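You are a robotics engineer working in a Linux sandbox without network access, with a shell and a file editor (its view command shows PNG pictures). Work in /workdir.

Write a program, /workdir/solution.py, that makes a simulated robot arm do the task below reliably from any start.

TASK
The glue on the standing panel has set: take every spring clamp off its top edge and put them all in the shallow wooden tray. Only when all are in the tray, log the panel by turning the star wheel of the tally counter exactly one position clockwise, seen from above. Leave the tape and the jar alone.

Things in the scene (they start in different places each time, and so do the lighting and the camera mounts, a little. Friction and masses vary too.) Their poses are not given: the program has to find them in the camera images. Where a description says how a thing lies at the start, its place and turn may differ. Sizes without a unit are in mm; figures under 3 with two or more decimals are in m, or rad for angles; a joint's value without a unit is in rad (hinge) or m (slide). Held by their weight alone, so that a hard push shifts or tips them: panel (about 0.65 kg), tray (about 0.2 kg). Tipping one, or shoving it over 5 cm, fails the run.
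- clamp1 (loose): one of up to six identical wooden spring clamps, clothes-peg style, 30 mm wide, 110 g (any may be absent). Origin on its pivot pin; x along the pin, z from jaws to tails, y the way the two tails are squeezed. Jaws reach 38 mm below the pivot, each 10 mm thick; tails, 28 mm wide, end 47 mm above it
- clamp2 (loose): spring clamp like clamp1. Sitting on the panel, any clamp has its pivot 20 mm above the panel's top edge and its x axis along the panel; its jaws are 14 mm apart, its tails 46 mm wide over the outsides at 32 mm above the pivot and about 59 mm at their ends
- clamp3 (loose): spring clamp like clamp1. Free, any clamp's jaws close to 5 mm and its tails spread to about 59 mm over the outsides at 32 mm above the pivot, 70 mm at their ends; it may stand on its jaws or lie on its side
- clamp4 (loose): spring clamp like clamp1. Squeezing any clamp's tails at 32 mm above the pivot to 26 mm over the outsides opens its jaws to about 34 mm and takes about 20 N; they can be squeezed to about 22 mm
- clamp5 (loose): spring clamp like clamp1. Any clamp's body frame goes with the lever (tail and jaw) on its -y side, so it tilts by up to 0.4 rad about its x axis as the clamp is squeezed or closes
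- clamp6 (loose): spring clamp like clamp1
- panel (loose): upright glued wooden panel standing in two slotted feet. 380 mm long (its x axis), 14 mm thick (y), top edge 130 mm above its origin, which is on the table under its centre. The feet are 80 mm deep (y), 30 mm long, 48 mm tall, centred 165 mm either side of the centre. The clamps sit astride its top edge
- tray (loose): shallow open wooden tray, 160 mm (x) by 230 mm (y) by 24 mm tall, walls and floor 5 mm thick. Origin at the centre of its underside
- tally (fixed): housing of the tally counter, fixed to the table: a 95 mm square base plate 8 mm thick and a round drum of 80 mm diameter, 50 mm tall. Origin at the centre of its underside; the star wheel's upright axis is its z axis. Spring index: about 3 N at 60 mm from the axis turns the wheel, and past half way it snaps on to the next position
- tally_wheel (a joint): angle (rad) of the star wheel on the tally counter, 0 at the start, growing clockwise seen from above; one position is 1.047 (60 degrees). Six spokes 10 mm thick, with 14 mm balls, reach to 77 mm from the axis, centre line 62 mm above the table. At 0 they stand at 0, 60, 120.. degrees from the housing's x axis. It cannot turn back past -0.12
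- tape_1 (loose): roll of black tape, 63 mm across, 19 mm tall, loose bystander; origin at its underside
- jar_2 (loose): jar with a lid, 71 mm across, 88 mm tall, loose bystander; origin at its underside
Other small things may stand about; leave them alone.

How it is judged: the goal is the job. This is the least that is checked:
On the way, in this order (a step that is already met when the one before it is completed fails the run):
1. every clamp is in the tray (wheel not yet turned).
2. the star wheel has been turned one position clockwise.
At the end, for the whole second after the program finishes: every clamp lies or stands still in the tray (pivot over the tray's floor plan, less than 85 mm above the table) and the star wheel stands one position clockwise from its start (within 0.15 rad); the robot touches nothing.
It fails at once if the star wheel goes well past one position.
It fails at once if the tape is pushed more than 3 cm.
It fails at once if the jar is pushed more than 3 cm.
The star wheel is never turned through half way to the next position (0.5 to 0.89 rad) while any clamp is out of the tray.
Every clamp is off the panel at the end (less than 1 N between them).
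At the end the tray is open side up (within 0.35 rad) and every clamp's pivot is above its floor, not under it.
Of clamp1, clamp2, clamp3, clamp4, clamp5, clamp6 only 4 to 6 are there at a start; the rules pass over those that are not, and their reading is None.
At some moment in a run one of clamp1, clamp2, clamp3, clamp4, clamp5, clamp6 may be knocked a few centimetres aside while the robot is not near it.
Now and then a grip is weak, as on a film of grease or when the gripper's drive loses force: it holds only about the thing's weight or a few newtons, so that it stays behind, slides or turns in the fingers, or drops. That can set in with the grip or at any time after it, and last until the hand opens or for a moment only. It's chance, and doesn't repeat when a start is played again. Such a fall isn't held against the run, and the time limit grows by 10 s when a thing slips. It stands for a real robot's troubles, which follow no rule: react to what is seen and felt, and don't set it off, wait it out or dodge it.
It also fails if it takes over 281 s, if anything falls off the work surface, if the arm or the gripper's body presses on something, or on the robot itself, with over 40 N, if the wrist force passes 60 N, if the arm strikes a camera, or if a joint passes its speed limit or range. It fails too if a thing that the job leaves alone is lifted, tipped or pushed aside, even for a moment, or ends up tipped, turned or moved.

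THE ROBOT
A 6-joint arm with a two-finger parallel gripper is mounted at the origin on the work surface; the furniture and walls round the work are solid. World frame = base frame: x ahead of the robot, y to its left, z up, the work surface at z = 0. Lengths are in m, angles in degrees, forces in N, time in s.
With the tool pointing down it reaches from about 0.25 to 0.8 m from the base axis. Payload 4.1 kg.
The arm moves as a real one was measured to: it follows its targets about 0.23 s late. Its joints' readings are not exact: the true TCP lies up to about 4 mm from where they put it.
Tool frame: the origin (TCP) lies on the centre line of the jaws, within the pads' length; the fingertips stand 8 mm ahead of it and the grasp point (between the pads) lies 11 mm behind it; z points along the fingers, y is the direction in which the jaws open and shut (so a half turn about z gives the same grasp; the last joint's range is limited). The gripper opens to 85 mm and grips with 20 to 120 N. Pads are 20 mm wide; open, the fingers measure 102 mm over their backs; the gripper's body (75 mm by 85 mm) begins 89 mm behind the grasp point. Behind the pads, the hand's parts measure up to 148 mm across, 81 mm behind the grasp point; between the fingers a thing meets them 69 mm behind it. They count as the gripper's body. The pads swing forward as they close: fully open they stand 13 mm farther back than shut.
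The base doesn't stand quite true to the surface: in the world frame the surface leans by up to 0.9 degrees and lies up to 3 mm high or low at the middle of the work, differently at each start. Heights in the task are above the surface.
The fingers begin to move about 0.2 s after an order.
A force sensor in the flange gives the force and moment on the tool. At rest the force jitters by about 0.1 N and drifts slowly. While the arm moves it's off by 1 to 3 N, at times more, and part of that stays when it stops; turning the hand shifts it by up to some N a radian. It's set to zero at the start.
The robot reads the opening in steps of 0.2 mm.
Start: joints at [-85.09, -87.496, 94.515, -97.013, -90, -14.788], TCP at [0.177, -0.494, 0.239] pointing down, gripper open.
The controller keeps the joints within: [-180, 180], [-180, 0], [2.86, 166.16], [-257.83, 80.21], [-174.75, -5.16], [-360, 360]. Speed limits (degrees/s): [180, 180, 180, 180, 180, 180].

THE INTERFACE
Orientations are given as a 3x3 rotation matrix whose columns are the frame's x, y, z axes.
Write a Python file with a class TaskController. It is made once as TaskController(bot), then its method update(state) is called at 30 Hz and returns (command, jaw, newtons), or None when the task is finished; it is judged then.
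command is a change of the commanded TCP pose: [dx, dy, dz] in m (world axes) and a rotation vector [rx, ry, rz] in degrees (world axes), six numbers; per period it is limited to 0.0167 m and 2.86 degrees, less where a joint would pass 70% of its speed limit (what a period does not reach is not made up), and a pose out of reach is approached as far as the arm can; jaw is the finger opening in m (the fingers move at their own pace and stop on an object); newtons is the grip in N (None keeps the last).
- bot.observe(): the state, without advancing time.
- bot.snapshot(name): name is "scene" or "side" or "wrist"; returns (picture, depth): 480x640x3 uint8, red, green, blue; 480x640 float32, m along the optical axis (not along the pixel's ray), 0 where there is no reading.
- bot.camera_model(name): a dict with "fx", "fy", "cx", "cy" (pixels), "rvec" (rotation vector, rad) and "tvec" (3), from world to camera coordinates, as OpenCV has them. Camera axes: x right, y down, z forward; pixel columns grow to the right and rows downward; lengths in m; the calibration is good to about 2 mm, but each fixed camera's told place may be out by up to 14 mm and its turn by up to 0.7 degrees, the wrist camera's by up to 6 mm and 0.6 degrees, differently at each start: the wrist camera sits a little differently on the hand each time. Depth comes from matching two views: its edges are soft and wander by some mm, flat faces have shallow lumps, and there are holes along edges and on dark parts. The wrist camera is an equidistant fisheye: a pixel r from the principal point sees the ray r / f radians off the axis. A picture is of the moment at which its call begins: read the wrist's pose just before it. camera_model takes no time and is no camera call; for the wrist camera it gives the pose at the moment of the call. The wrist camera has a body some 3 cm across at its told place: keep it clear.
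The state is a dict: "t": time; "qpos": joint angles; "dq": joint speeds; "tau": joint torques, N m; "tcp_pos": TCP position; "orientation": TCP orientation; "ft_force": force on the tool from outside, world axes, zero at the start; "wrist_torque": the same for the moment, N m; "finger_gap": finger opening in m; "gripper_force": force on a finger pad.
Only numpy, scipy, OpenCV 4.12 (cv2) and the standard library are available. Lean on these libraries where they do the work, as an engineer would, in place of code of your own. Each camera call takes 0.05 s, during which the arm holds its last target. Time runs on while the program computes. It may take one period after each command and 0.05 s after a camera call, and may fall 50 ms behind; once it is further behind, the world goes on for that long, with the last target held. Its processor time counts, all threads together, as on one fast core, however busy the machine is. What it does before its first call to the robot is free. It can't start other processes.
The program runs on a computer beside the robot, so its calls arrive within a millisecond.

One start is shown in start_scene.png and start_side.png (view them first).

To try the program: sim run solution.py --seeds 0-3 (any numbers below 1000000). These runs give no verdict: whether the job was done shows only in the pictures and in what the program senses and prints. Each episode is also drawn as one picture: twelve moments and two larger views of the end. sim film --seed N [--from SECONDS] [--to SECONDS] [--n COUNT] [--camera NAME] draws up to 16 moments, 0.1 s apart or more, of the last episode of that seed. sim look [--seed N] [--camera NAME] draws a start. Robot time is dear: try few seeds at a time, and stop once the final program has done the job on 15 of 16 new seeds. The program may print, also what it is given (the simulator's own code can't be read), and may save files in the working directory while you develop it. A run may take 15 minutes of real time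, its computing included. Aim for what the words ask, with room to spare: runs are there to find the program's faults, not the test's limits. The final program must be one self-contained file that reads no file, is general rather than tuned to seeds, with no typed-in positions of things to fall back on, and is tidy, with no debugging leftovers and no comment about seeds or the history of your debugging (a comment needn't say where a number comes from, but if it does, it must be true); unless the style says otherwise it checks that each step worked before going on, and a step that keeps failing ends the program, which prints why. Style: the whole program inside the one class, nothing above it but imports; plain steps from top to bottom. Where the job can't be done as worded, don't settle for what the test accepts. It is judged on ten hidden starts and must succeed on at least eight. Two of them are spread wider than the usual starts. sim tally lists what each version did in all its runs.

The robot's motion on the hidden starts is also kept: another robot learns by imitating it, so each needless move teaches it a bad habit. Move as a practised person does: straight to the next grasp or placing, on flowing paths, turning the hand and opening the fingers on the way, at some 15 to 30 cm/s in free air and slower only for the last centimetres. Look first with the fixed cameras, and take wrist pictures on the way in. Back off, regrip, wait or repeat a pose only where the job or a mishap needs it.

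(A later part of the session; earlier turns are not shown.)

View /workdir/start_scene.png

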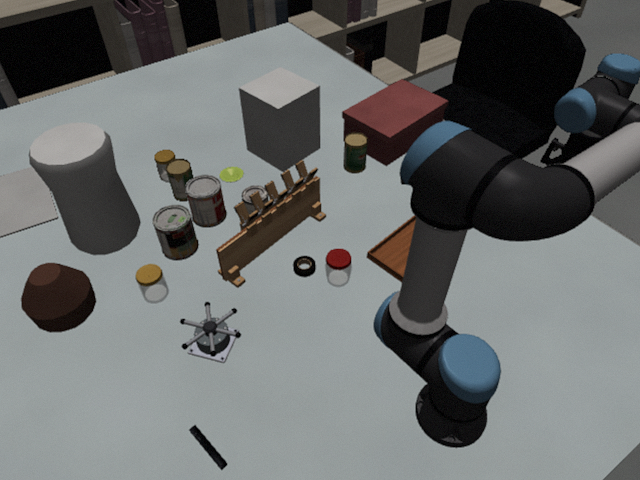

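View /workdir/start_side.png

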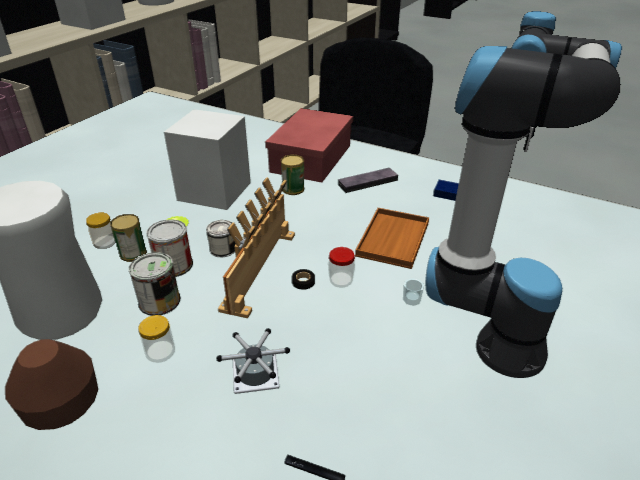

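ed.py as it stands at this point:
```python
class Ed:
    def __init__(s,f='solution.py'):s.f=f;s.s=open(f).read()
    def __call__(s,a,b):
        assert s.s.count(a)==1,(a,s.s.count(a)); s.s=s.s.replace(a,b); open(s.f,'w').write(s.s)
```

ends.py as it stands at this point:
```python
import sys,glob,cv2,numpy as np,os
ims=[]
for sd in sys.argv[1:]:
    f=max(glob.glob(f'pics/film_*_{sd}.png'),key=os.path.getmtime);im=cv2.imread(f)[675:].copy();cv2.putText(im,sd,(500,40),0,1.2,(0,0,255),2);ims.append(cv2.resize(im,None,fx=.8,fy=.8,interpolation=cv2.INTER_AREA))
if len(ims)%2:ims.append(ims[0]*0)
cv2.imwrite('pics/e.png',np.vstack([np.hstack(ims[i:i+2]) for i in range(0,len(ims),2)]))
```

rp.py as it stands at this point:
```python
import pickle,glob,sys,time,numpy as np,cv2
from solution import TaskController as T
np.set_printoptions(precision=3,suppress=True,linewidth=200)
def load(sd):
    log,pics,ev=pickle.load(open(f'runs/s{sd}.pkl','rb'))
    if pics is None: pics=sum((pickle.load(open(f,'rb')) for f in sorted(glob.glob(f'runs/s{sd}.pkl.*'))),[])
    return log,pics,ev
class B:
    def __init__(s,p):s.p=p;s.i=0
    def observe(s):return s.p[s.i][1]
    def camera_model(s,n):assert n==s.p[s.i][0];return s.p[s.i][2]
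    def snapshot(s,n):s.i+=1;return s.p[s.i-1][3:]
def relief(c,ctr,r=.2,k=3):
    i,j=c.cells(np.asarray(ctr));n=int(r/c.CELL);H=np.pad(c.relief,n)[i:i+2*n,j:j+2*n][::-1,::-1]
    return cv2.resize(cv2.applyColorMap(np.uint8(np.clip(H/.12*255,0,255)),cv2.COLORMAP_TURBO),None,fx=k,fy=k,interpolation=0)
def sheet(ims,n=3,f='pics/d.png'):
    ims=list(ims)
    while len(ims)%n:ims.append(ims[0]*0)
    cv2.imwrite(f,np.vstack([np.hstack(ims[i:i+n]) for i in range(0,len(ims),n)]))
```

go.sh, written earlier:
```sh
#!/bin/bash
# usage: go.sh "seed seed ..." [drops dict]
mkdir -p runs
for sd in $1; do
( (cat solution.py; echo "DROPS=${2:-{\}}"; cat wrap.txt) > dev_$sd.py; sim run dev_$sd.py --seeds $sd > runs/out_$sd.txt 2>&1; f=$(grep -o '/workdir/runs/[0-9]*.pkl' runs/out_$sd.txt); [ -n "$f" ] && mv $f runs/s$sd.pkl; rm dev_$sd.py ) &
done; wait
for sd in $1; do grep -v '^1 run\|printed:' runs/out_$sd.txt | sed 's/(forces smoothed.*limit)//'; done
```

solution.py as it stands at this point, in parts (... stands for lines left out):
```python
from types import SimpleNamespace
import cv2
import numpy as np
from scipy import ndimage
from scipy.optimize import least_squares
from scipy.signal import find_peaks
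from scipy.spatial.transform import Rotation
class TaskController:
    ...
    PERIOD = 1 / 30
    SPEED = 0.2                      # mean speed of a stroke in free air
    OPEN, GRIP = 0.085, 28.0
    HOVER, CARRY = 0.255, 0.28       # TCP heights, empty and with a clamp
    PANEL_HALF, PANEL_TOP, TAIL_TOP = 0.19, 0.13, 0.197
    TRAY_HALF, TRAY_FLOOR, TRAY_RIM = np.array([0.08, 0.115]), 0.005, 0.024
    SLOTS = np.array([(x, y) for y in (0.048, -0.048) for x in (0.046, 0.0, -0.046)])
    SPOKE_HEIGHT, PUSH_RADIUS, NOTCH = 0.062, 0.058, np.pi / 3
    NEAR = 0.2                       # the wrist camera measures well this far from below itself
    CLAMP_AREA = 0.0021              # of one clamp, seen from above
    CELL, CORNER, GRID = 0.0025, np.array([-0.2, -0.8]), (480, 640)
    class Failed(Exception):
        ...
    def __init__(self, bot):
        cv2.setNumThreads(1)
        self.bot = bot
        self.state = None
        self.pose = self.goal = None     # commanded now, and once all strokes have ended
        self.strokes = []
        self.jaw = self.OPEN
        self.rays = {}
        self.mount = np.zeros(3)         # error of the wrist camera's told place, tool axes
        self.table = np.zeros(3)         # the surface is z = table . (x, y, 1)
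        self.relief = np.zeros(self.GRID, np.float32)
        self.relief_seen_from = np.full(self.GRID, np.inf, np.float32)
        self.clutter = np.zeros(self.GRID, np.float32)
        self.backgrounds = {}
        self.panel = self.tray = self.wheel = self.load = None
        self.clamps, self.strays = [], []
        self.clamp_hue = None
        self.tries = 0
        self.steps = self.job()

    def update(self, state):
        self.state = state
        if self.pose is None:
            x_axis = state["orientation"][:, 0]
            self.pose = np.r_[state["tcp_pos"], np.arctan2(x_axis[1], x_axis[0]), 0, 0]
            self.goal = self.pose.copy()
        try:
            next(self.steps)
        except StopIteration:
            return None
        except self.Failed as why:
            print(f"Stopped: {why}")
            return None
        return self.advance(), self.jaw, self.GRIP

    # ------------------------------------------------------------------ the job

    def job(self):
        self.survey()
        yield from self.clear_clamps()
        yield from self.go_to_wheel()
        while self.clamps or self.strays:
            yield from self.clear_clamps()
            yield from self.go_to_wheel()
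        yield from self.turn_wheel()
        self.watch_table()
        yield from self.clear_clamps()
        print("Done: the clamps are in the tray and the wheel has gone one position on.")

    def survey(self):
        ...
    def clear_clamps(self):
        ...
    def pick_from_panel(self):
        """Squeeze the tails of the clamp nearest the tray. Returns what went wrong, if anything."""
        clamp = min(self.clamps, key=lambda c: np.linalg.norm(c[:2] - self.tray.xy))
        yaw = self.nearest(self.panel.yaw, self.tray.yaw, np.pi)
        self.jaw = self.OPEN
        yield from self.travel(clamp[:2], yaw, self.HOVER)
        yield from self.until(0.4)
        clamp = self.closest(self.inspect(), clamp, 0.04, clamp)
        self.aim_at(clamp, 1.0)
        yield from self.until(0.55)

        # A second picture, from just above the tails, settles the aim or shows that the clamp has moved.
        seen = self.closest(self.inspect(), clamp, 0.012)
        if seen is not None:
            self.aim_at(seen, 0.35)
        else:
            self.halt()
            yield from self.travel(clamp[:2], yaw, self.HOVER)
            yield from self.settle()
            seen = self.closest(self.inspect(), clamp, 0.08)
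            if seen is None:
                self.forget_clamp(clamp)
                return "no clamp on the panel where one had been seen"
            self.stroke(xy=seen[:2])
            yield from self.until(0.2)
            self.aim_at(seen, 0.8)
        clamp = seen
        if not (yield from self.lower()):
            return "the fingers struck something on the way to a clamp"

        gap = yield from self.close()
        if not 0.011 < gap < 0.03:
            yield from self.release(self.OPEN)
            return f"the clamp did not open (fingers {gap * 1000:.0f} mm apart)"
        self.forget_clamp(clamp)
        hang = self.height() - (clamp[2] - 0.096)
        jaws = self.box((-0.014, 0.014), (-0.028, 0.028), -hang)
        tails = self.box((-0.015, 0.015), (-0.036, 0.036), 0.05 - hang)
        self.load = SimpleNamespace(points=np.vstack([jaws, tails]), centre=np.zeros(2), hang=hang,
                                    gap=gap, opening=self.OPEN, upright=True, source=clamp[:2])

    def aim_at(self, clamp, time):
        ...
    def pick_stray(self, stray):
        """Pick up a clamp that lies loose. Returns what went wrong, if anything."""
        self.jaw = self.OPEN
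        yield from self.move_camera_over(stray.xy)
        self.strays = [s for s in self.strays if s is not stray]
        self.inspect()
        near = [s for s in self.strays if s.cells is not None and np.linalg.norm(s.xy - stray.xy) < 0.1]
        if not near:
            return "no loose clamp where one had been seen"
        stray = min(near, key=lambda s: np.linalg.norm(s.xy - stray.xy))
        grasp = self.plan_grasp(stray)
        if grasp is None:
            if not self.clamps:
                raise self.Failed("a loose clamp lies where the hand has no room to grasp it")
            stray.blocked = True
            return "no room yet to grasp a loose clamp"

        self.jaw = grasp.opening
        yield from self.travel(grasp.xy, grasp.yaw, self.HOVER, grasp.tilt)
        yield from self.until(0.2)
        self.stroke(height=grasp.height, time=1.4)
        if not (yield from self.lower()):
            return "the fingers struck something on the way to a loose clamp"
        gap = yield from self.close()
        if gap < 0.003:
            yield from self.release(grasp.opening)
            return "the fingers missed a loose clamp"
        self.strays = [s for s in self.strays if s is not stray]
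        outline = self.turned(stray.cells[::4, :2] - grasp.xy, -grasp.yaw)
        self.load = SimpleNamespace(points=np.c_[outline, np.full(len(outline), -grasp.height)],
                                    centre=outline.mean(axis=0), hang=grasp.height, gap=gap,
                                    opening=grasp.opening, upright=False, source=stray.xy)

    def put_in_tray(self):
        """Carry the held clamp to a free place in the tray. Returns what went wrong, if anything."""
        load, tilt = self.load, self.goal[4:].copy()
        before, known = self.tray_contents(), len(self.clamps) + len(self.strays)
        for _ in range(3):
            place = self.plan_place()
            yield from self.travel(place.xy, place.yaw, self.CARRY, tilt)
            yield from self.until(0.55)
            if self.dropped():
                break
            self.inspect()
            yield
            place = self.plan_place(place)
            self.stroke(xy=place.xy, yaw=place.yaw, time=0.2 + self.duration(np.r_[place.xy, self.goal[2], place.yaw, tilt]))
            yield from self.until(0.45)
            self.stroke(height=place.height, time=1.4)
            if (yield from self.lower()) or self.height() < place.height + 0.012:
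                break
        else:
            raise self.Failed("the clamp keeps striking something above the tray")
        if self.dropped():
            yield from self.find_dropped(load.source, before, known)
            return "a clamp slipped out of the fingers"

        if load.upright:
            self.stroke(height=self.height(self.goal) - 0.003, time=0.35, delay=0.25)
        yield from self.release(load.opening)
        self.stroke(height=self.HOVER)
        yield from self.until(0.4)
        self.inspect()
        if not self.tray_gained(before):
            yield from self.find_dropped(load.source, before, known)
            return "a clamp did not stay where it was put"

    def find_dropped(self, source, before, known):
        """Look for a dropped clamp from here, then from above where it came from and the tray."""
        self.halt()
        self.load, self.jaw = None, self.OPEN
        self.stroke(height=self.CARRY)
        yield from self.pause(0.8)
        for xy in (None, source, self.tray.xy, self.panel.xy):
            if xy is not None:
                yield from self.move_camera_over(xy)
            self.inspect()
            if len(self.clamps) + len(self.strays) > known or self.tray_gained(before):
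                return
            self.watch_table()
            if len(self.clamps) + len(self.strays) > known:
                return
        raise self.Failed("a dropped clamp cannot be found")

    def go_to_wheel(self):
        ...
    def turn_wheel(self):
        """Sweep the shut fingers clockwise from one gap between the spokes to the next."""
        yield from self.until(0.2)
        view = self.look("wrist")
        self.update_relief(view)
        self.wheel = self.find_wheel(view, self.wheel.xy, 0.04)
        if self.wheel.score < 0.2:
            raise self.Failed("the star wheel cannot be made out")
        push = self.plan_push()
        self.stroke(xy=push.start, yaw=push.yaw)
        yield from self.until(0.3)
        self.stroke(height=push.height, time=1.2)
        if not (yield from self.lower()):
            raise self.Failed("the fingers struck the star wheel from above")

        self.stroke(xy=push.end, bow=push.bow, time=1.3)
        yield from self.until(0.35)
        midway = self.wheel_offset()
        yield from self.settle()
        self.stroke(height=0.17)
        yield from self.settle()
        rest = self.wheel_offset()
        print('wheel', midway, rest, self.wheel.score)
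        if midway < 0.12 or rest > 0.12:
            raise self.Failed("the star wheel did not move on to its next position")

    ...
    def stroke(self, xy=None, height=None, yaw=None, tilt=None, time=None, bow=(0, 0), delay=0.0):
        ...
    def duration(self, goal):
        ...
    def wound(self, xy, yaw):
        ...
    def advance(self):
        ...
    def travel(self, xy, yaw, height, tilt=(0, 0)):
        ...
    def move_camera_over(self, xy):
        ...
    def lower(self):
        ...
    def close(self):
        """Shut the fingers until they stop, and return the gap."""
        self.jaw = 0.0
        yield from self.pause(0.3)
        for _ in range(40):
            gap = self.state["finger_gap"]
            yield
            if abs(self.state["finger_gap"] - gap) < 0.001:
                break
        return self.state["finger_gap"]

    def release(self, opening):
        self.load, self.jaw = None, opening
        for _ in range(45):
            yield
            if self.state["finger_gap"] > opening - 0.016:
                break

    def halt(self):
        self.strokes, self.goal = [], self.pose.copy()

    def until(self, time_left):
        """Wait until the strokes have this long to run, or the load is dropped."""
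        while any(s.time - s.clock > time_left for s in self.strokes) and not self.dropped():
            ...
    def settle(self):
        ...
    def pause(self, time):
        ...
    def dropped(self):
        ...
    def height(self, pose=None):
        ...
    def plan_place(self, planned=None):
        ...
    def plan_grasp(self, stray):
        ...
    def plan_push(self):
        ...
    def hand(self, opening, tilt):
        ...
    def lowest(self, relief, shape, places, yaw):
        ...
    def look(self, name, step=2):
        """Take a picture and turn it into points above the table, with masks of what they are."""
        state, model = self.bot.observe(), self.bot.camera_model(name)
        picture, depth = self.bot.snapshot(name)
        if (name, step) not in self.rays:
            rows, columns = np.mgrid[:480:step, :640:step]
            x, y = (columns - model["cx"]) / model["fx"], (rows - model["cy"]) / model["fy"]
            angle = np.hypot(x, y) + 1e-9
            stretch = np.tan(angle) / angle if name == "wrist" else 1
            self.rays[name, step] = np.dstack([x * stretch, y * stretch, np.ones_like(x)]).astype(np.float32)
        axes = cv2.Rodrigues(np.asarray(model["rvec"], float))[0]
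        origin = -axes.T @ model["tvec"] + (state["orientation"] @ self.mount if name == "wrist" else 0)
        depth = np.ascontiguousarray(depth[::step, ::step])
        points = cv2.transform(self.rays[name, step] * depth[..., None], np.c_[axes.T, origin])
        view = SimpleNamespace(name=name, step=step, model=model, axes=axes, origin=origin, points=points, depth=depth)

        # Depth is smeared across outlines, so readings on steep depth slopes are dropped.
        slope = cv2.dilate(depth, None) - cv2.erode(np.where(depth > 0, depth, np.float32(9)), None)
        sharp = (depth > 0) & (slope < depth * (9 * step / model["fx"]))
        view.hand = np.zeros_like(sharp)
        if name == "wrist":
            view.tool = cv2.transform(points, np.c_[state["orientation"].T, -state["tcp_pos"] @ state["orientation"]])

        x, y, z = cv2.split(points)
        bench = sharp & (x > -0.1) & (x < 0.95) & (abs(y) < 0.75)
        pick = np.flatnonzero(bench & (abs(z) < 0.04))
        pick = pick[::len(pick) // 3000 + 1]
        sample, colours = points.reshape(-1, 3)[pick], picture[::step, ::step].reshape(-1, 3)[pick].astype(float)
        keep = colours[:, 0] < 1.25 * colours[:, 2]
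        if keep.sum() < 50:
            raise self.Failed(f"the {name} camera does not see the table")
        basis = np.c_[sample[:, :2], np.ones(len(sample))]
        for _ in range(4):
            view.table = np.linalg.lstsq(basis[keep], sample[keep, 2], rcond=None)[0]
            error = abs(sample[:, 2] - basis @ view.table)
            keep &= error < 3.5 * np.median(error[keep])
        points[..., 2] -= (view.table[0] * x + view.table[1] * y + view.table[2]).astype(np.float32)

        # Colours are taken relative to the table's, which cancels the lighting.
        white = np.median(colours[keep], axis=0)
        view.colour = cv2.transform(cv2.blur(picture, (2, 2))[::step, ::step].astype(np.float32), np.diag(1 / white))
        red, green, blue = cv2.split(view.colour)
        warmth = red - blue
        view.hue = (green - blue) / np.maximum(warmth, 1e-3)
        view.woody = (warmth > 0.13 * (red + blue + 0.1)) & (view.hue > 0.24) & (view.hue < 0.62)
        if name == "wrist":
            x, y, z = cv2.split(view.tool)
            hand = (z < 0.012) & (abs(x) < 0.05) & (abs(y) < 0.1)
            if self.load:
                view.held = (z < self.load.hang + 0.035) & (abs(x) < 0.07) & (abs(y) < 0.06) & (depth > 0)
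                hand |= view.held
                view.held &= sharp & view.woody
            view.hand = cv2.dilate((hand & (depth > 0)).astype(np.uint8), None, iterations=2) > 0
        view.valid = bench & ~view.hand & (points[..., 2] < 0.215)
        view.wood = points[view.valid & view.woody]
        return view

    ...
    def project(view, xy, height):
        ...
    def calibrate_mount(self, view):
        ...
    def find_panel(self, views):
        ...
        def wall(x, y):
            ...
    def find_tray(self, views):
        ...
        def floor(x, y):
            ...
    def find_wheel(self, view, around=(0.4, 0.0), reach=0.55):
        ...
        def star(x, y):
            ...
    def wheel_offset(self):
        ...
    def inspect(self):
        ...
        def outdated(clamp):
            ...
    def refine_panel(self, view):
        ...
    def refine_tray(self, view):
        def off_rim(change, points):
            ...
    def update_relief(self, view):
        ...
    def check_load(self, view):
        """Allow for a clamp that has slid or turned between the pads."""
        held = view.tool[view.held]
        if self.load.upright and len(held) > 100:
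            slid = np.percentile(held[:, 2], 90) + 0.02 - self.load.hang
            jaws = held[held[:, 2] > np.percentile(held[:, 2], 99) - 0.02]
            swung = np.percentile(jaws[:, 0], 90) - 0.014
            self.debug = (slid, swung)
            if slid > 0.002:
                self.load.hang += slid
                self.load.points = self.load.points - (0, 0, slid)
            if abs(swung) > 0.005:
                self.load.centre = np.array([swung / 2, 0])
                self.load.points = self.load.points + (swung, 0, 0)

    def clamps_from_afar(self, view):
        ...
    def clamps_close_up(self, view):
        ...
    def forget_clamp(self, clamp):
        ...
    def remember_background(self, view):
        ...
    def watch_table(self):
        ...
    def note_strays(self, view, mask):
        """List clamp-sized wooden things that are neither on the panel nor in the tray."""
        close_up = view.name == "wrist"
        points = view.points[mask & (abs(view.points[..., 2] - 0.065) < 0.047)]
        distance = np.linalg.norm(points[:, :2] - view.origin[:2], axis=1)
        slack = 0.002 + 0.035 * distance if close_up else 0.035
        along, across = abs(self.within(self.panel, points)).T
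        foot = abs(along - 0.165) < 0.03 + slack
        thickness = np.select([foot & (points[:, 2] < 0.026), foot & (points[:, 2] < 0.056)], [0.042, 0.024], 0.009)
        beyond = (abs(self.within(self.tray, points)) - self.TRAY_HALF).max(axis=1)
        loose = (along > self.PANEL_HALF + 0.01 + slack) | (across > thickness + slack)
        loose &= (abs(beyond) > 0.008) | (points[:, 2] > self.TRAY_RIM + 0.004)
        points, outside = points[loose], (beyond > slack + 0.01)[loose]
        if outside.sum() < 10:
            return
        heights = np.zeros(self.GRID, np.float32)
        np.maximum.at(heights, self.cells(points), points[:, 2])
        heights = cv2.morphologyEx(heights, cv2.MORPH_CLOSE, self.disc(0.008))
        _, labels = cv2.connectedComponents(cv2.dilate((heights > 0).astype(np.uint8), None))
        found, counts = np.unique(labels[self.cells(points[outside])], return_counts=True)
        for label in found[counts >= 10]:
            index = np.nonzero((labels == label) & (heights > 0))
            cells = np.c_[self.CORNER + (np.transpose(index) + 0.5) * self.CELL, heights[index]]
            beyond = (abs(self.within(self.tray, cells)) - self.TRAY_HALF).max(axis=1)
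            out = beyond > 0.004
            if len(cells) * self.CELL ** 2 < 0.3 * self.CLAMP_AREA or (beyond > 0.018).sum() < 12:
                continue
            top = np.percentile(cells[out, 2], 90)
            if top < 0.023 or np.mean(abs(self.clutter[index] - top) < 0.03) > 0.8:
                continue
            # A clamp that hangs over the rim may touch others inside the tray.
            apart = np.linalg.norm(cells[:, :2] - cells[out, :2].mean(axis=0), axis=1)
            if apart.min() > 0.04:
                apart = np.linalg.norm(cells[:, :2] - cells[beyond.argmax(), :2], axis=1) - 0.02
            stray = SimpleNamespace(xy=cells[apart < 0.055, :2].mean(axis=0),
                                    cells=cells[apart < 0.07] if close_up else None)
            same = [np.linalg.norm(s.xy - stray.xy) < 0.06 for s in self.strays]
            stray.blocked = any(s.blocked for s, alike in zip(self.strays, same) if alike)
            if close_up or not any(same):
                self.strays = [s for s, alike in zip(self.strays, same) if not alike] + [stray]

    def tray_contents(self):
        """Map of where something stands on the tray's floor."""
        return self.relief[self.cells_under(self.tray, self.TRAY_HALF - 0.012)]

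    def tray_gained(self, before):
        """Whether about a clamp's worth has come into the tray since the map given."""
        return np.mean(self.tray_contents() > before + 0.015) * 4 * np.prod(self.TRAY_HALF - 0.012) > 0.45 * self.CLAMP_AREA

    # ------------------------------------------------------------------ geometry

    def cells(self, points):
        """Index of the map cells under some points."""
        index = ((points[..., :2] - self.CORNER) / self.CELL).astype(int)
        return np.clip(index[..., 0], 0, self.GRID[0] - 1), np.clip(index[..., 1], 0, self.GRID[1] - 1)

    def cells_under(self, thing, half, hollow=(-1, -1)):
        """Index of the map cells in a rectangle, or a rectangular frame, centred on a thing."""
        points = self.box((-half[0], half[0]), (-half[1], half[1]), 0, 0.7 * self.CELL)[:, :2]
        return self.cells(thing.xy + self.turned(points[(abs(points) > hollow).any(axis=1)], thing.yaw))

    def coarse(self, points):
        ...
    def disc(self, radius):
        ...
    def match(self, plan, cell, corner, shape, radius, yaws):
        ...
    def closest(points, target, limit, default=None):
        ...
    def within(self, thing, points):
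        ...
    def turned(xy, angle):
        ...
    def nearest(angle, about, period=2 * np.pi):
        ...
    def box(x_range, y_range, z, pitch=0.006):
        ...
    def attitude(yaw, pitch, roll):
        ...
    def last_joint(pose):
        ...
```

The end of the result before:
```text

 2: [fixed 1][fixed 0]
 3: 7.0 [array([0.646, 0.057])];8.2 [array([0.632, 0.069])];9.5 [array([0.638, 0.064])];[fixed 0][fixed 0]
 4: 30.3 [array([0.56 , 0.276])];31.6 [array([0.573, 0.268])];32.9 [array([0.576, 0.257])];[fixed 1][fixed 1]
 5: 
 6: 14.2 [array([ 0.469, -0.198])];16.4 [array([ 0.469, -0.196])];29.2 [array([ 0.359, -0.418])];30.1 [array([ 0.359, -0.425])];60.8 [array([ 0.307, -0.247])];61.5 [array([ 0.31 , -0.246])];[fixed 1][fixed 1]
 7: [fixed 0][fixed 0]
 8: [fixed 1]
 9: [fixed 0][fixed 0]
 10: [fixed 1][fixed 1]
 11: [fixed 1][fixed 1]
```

```bash
cd /workdir; python3 - <<'E'
from ed import Ed
rep=Ed()
i=rep.s.index("            apart = np.linalg.norm(cells[:, :2] - cells[out");j=rep.s.index("            stray = SimpleNamespace(xy=cells[apart")
rep(rep.s[i:j],'''            out &= np.linalg.norm(cells[:, :2] - cells[beyond.argmax(), :2], axis=1) < 0.09
            apart = np.linalg.norm(cells[:, :2] - cells[out, :2].mean(axis=0), axis=1)
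''')
E
./go.sh "12" "{2:0.15,5:0.25}" & ./go.sh "13" "{3:0.2,6:0.3}" & ./go.sh "14" "{1:0.05,4:0.3}" & ./go.sh "7" "{3:0.25,7:0.35}"; wait;  python3 ends.py 12 13 14 7
```

View /workdir/pics/e.png

```text
seed 7: ran (53.44 s, 0.24 s of it while the program computed)
  peaks : {'wrist_N': 3.3, 'joint_speed': 0.55}
    forced drop 21.275
    23.3 s: a clamp slipped out of the fingers
    wheel 0.3490658503988659 0.034906585039886584 0.4646252691745758
    Done: the clamps are in the tray and the wheel has gone one position on.
    clamps grips 6 /workdir/runs/220653712.pkl
seed 7 drawn, picture: /workdir/pics/film_29_7.png
seed 13: ran (54.57 s, 0.43 s of it while the program computed)
  peaks : {'wrist_N': 3.65, 'joint_speed': 0.48}
    forced drop 23.5667
    25.6 s: a clamp slipped out of the fingers
       grasp namespace(xy=array([ 0.565, -0.101]), yaw=np.float64(-2.9670597283903595), tilt=(0.3, 0), height=np.float64(0.015893414186279584), opening=0.03, cost=np.float64(0.04352726500406941))
    wheel 0.34906585039886584 0.0 0.40424007177352905
    Done: the clamps are in the tray and the wheel has gone one position on.
    clamps grips 5 /workdir/runs/220656517.pkl
seed 13 drawn, picture: /workdir/pics/film_28_13.png
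seed 12: ran (64.24 s, 0.36 s of it while the program computed)
  peaks : {'wrist_N': 10.7, 'joint_speed': 0.54}
    forced drop 13.3417
    15.4 s: a clamp slipped out of the fingers
       grasp namespace(xy=array([0.501, 0.184]), yaw=np.float64(3.141592653589793), tilt=(0, 0), height=0.015, opening=np.float64(0.044999999999999915), cost=np.float64(0.013964958894411367))
    forced drop 34.575
    36.6 s: a clamp slipped out of the fingers
       grasp namespace(xy=array([0.353, 0.004]), yaw=np.float64(3.141592653589793), tilt=(0, 0), height=0.015, opening=np.float64(0.04999999999999992), cost=np.float64(0.03418200552904017))
    wheel 0.3839724354387525 0.0 0.47194093465805054
    Done: the clamps are in the tray and the wheel has gone one position on.
    clamps grips 7 /workdir/runs/220671328.pkl
seed 12 drawn, picture: /workdir/pics/film_31_12.png
seed 14: ran (67.92 s, 0.3 s of it while the program computed)
  peaks : {'wrist_N': 12.96, 'joint_speed': 0.57}
    forced drop 5.375
    7.4 s: a clamp slipped out of the fingers
       grasp namespace(xy=array([ 0.49 , -0.156]), yaw=np.float64(3.4906585039886586), tilt=(0, 0), height=0.015, opening=np.float64(0.04734435599885989), cost=np.float64(0.018329362872587587))
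    forced drop 28.05
    30.1 s: a clamp slipped out of the fingers
       grasp namespace(xy=array([ 0.556, -0.072]), yaw=np.float64(3.6651914291880914), tilt=(0, 0), height=0.015, opening=np.float64(0.045400635094610925), cost=np.float64(0.018392680106795945))
    wheel 0.3839724354387525 0.0 0.3957785964012146
    Done: the clamps are in the tray and the wheel has gone one position on.
    clamps grips 7 /workdir/runs/220682051.pkl
seed 14 drawn, picture: /workdir/pics/film_30_14.png
```

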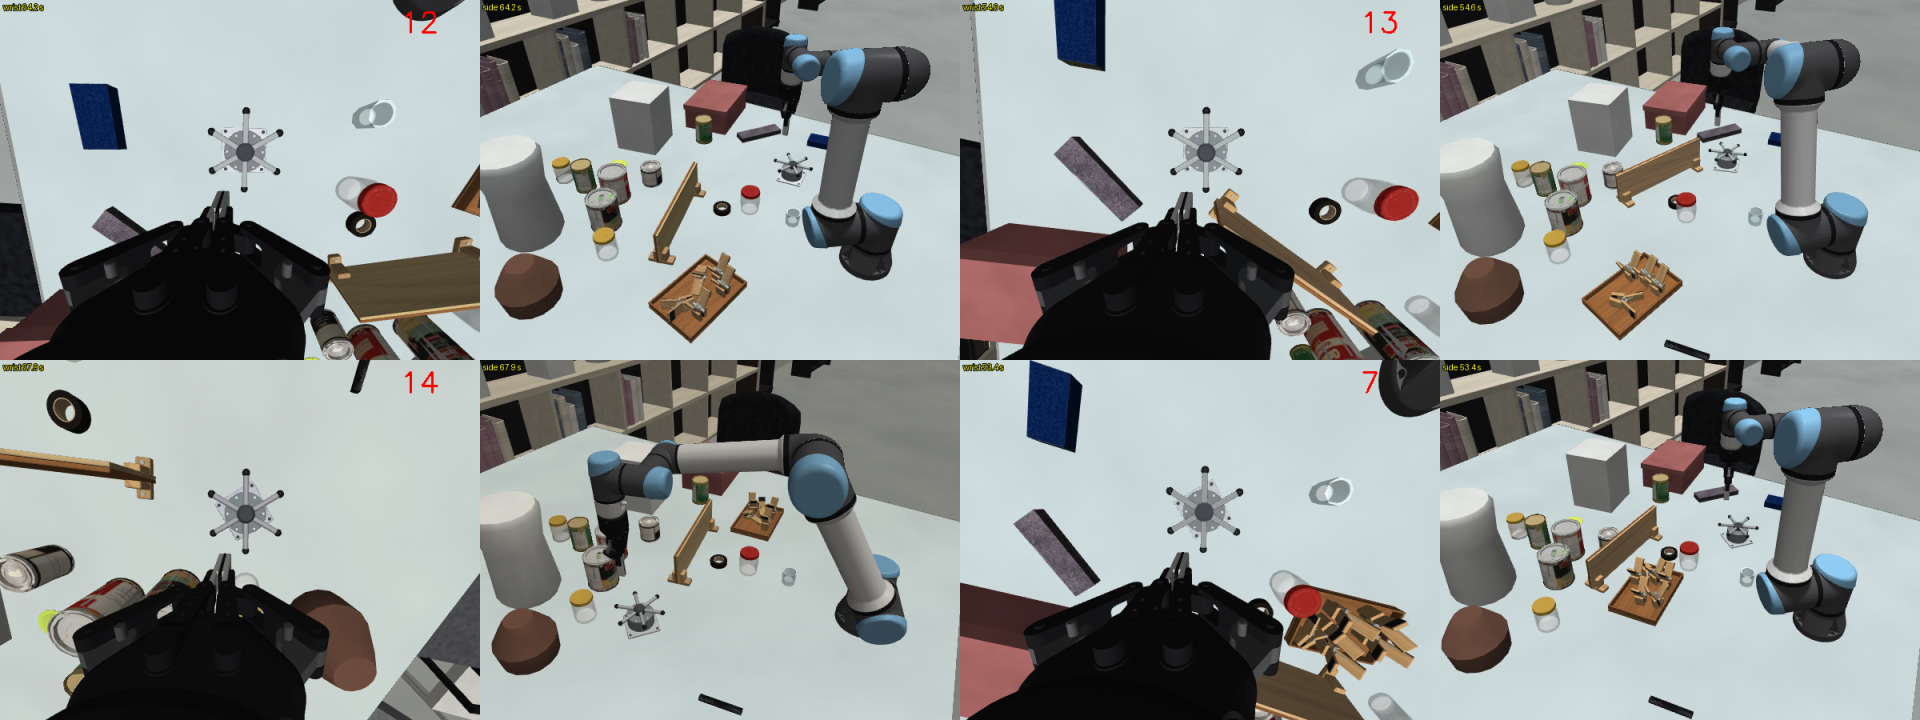

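```bash
cd /workdir; python3 - <<'E'
from ed import Ed
rep=Ed()
def between(a,b,new):
    i=rep.s.index(a);j=rep.s.index(b,i);rep(rep.s[i:j],new)
rep('''        self.state = state
        if self.pose is None:
            x_axis = state["orientation"][:, 0]
            self.pose = np.r_[state["tcp_pos"], np.arctan2(x_axis[1], x_axis[0]), 0, 0]
            self.goal = self.pose.copy()
''','''        self.state = state
''')
rep("self.pose = self.goal = None     # commanded now, and once all strokes have ended","self.pose = np.zeros(6)          # as commanded now\n        self.goal = np.zeros(6)          # as it will be when all strokes have ended")
rep('''    def job(self):
''','''    def job(self):
        self.take_bearings()
''')
rep('''    def halt(self):''','''    def take_bearings(self):
        """With the arm at rest, take its measured pose as the commanded one."""
        yaw, pitch, roll = Rotation.from_matrix(self.state["orientation"]).as_euler("ZYX")
        self.pose = np.r_[self.state["tcp_pos"], self.nearest(yaw, self.pose[3]), pitch, self.nearest(roll - np.pi, 0)]
        self.halt()

    def halt(self):''')
rep('''                break
        return self.state["finger_gap"]''','''                break
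        self.take_bearings()
        return self.state["finger_gap"]''')
between('''        self.load, self.jaw = None, opening''','''    def take_bearings''','''        self.load, self.jaw = None, opening
        yield from self.pause(0.25)
        for _ in range(40):
            if self.state["finger_gap"] > opening - 0.016:
                break
            yield

''')
rep("        keep = colours[:, 0] < 1.25 * colours[:, 2]\n        if keep.sum() < 50:\n            raise self.Failed(f\"the {name} camera does not see the table\")\n",
"        if len(pick) < 100:\n            raise self.Failed(f\"the {name} camera does not see the table\")\n        redness = colours[:, 0] / (colours[:, 2] + 1)\n        keep = redness < 1.2 * np.percentile(redness, 25)\n")
rep("before, known = self.tray_contents(), len(self.clamps) + len(self.strays)","before, known = self.tray_contents(without=load.source), len(self.clamps) + len(self.strays)")
between("    def tray_contents","    # ------------------------------------------------------------------ geometry",'''    def tray_contents(self, without=None):
        """Heights of what is on the tray's floor, leaving out a clamp just taken from a place."""
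        index = self.cells_under(self.tray, self.TRAY_HALF - 0.012)
        if without is None:
            return self.relief[index]
        return self.relief[index] * (np.linalg.norm(self.centres(index) - without, axis=1) > 0.06)

    def tray_gain(self, before):
        """How many clamps' worth of the tray's floor lies under something higher than before."""
        floor_area = 4 * np.prod(self.TRAY_HALF - 0.012)
        return np.mean(self.tray_contents() > before + 0.015) * floor_area / self.CLAMP_AREA

''')
rep("if not self.tray_gained(before):","if self.tray_gain(before) < 0.45:")
rep("or self.tray_gained(before):","or self.tray_gain(before) > 0.6:")
rep('''        raise self.Failed("a dropped clamp cannot be found")''','''        # It is nowhere outside the tray, and inside it may lie largely hidden under the others.
        if self.tray_gain(before) < 0.15:
            raise self.Failed("a dropped clamp cannot be found")''')
rep("np.c_[self.CORNER + (np.transpose(index) + 0.5) * self.CELL, heights[index]]","np.c_[self.centres(index), heights[index]]")
rep('''    def cells_under(''','''    def centres(self, index):
        return self.CORNER + (np.transpose(index) + 0.5) * self.CELL

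    def cells_under(''')
rep('''            return "no loose clamp where''','''            self.false_alarms.append(stray.xy)
            return "no loose clamp where''')
rep("self.clamps, self.strays = [], []","self.clamps, self.strays, self.false_alarms = [], [], []")
rep("            if close_up or not any(same):","            if close_up or not any(same) and self.closest(self.false_alarms, stray.xy, 0.05) is None:")
rep("            self.debug = (slid, swung)\n","")
rep("        print('wheel', midway, rest, self.wheel.score)\n","")
between('''        yield from self.until(0.2)
        view = self.look("wrist")''','''        self.stroke(xy=push.end''','''        for _ in range(3):
            yield from self.until(0.2)
            view = self.look("wrist")
            self.update_relief(view)
            self.wheel = self.find_wheel(view, self.wheel.xy, 0.045)
            if self.wheel.score < 0.2:
                raise self.Failed("the star wheel cannot be made out")
            push = self.plan_push()
            self.stroke(xy=push.start, yaw=push.yaw)
            yield from self.until(0.35)
            self.stroke(height=push.height, time=1.2)
            if (yield from self.lower()):
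                break
            self.stroke(height=self.HOVER)
        else:
            raise self.Failed("the fingers keep striking the star wheel from above")

        # The wheel looks the same in every position, so it is also checked while it is being pushed.
''')
E
python3 - <<'E'
from ed import Ed
rep=Ed('/workdir/wrap.txt')
rep("    def close(s):","    def wheel_offset(s):\n        r=_Base.wheel_offset(s); print('wheel offset %.2f score %.2f'%(r,s.wheel.score)); return r\n    def close(s):")
E
cat > syn.py <<'E'
from rp import *
from types import SimpleNamespace as NS
rng=np.random.default_rng(0)
def clamp():
    P=[]
    for sg in(1,-1):
        for a,b,t in(((7.5,-38),(11,0),10),((11,0),(32,43),7)):
            for s in np.linspace(0,1,45):
                c=np.array(a)*(1-s)+np.array(b)*s
                for d in np.linspace(-t/2,t/2,8):
                    for x in np.linspace(-14.5,14.5,22):P.append((x,sg*(c[0]+d),c[1]))
    for x in np.linspace(-14,14,22):
        for y in range(-6,7):
            for z in range(-6,7,2):P.append((x,y,z))
    return np.array(P)/1000
from scipy.spatial.transform import Rotation as Ro
C=clamp();post={'B':Ro.from_euler('y',90,degrees=True),'C':Ro.from_euler('x',90+16,degrees=True),'A':Ro.identity()}
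for name in 'BC':
  for gap in (0.001,.01,.025):
    out=''
    for yaw in range(0,360,20):
        c=T(None);c.goal=np.array([.5,0,.255,np.pi,0,0]);P=(Ro.from_euler('z',yaw,degrees=True)*post[name]).apply(C);P[:,2]-=P[:,2].min()
        P[:,0]+=.593-gap-P[:,0].max();H=np.zeros(c.GRID,'f4');np.maximum.at(H,c.cells(P),P[:,2])
        H2=cv2.morphologyEx(H,cv2.MORPH_CLOSE,c.disc(.008));idx=np.nonzero(H2);cells=np.c_[c.centres(idx),H2[idx]]
        H[c.cells_under(NS(xy=np.array([.6,0]),yaw=np.pi/2),(.19,.007))]=.13;c.relief=cv2.dilate(H,None)
        t=time.process_time();g=c.plan_grasp(NS(xy=cells[:,:2].mean(0),cells=cells));t=time.process_time()-t
        out+=' ---- ' if g is None else ' %2d%s%s '%(g.cost*1000,'p' if g.tilt[0] else '.','r' if g.tilt[1] else '.')
    print(name,gap,out,'%.2f'%t)
E
python3 syn.py
```

```text
B 0.001  15..  21..  23..  34p.  48p.  42p.  34..  26..  25..  24p.  25..  26..  34..  42p.  48p.  34p.  23..  21..  0.03
B 0.01  17..  21..  20..  31..  29..  39p.  27..  27..  25..  17..  25..  27..  27..  39p.  29..  31..  20..  21..  0.03
B 0.025  17..  21..  20..  20..  29..  30..  27..  25..  18..  17..  18..  25..  27..  30..  29..  20..  20..  21..  0.03
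C 0.001  ----  60p.  34p.  20..  14..  14..  20..  34p.  60p.  ----  60p.  35p.  20..  13..  13..  20..  35p.  60p.  0.45
C 0.01  ----  48p.  30p.  18..  14..  14..  18..  30p.  48p.  ----  50p.  29p.  17..  14..  14..  17..  29p.  50p.  0.34
C 0.025  59.r  40p.  21..  16..  14..  14..  16..  21..  40p.  59.r  40p.  24..  16..  14..  14..  16..  24..  40p.  0.25
```

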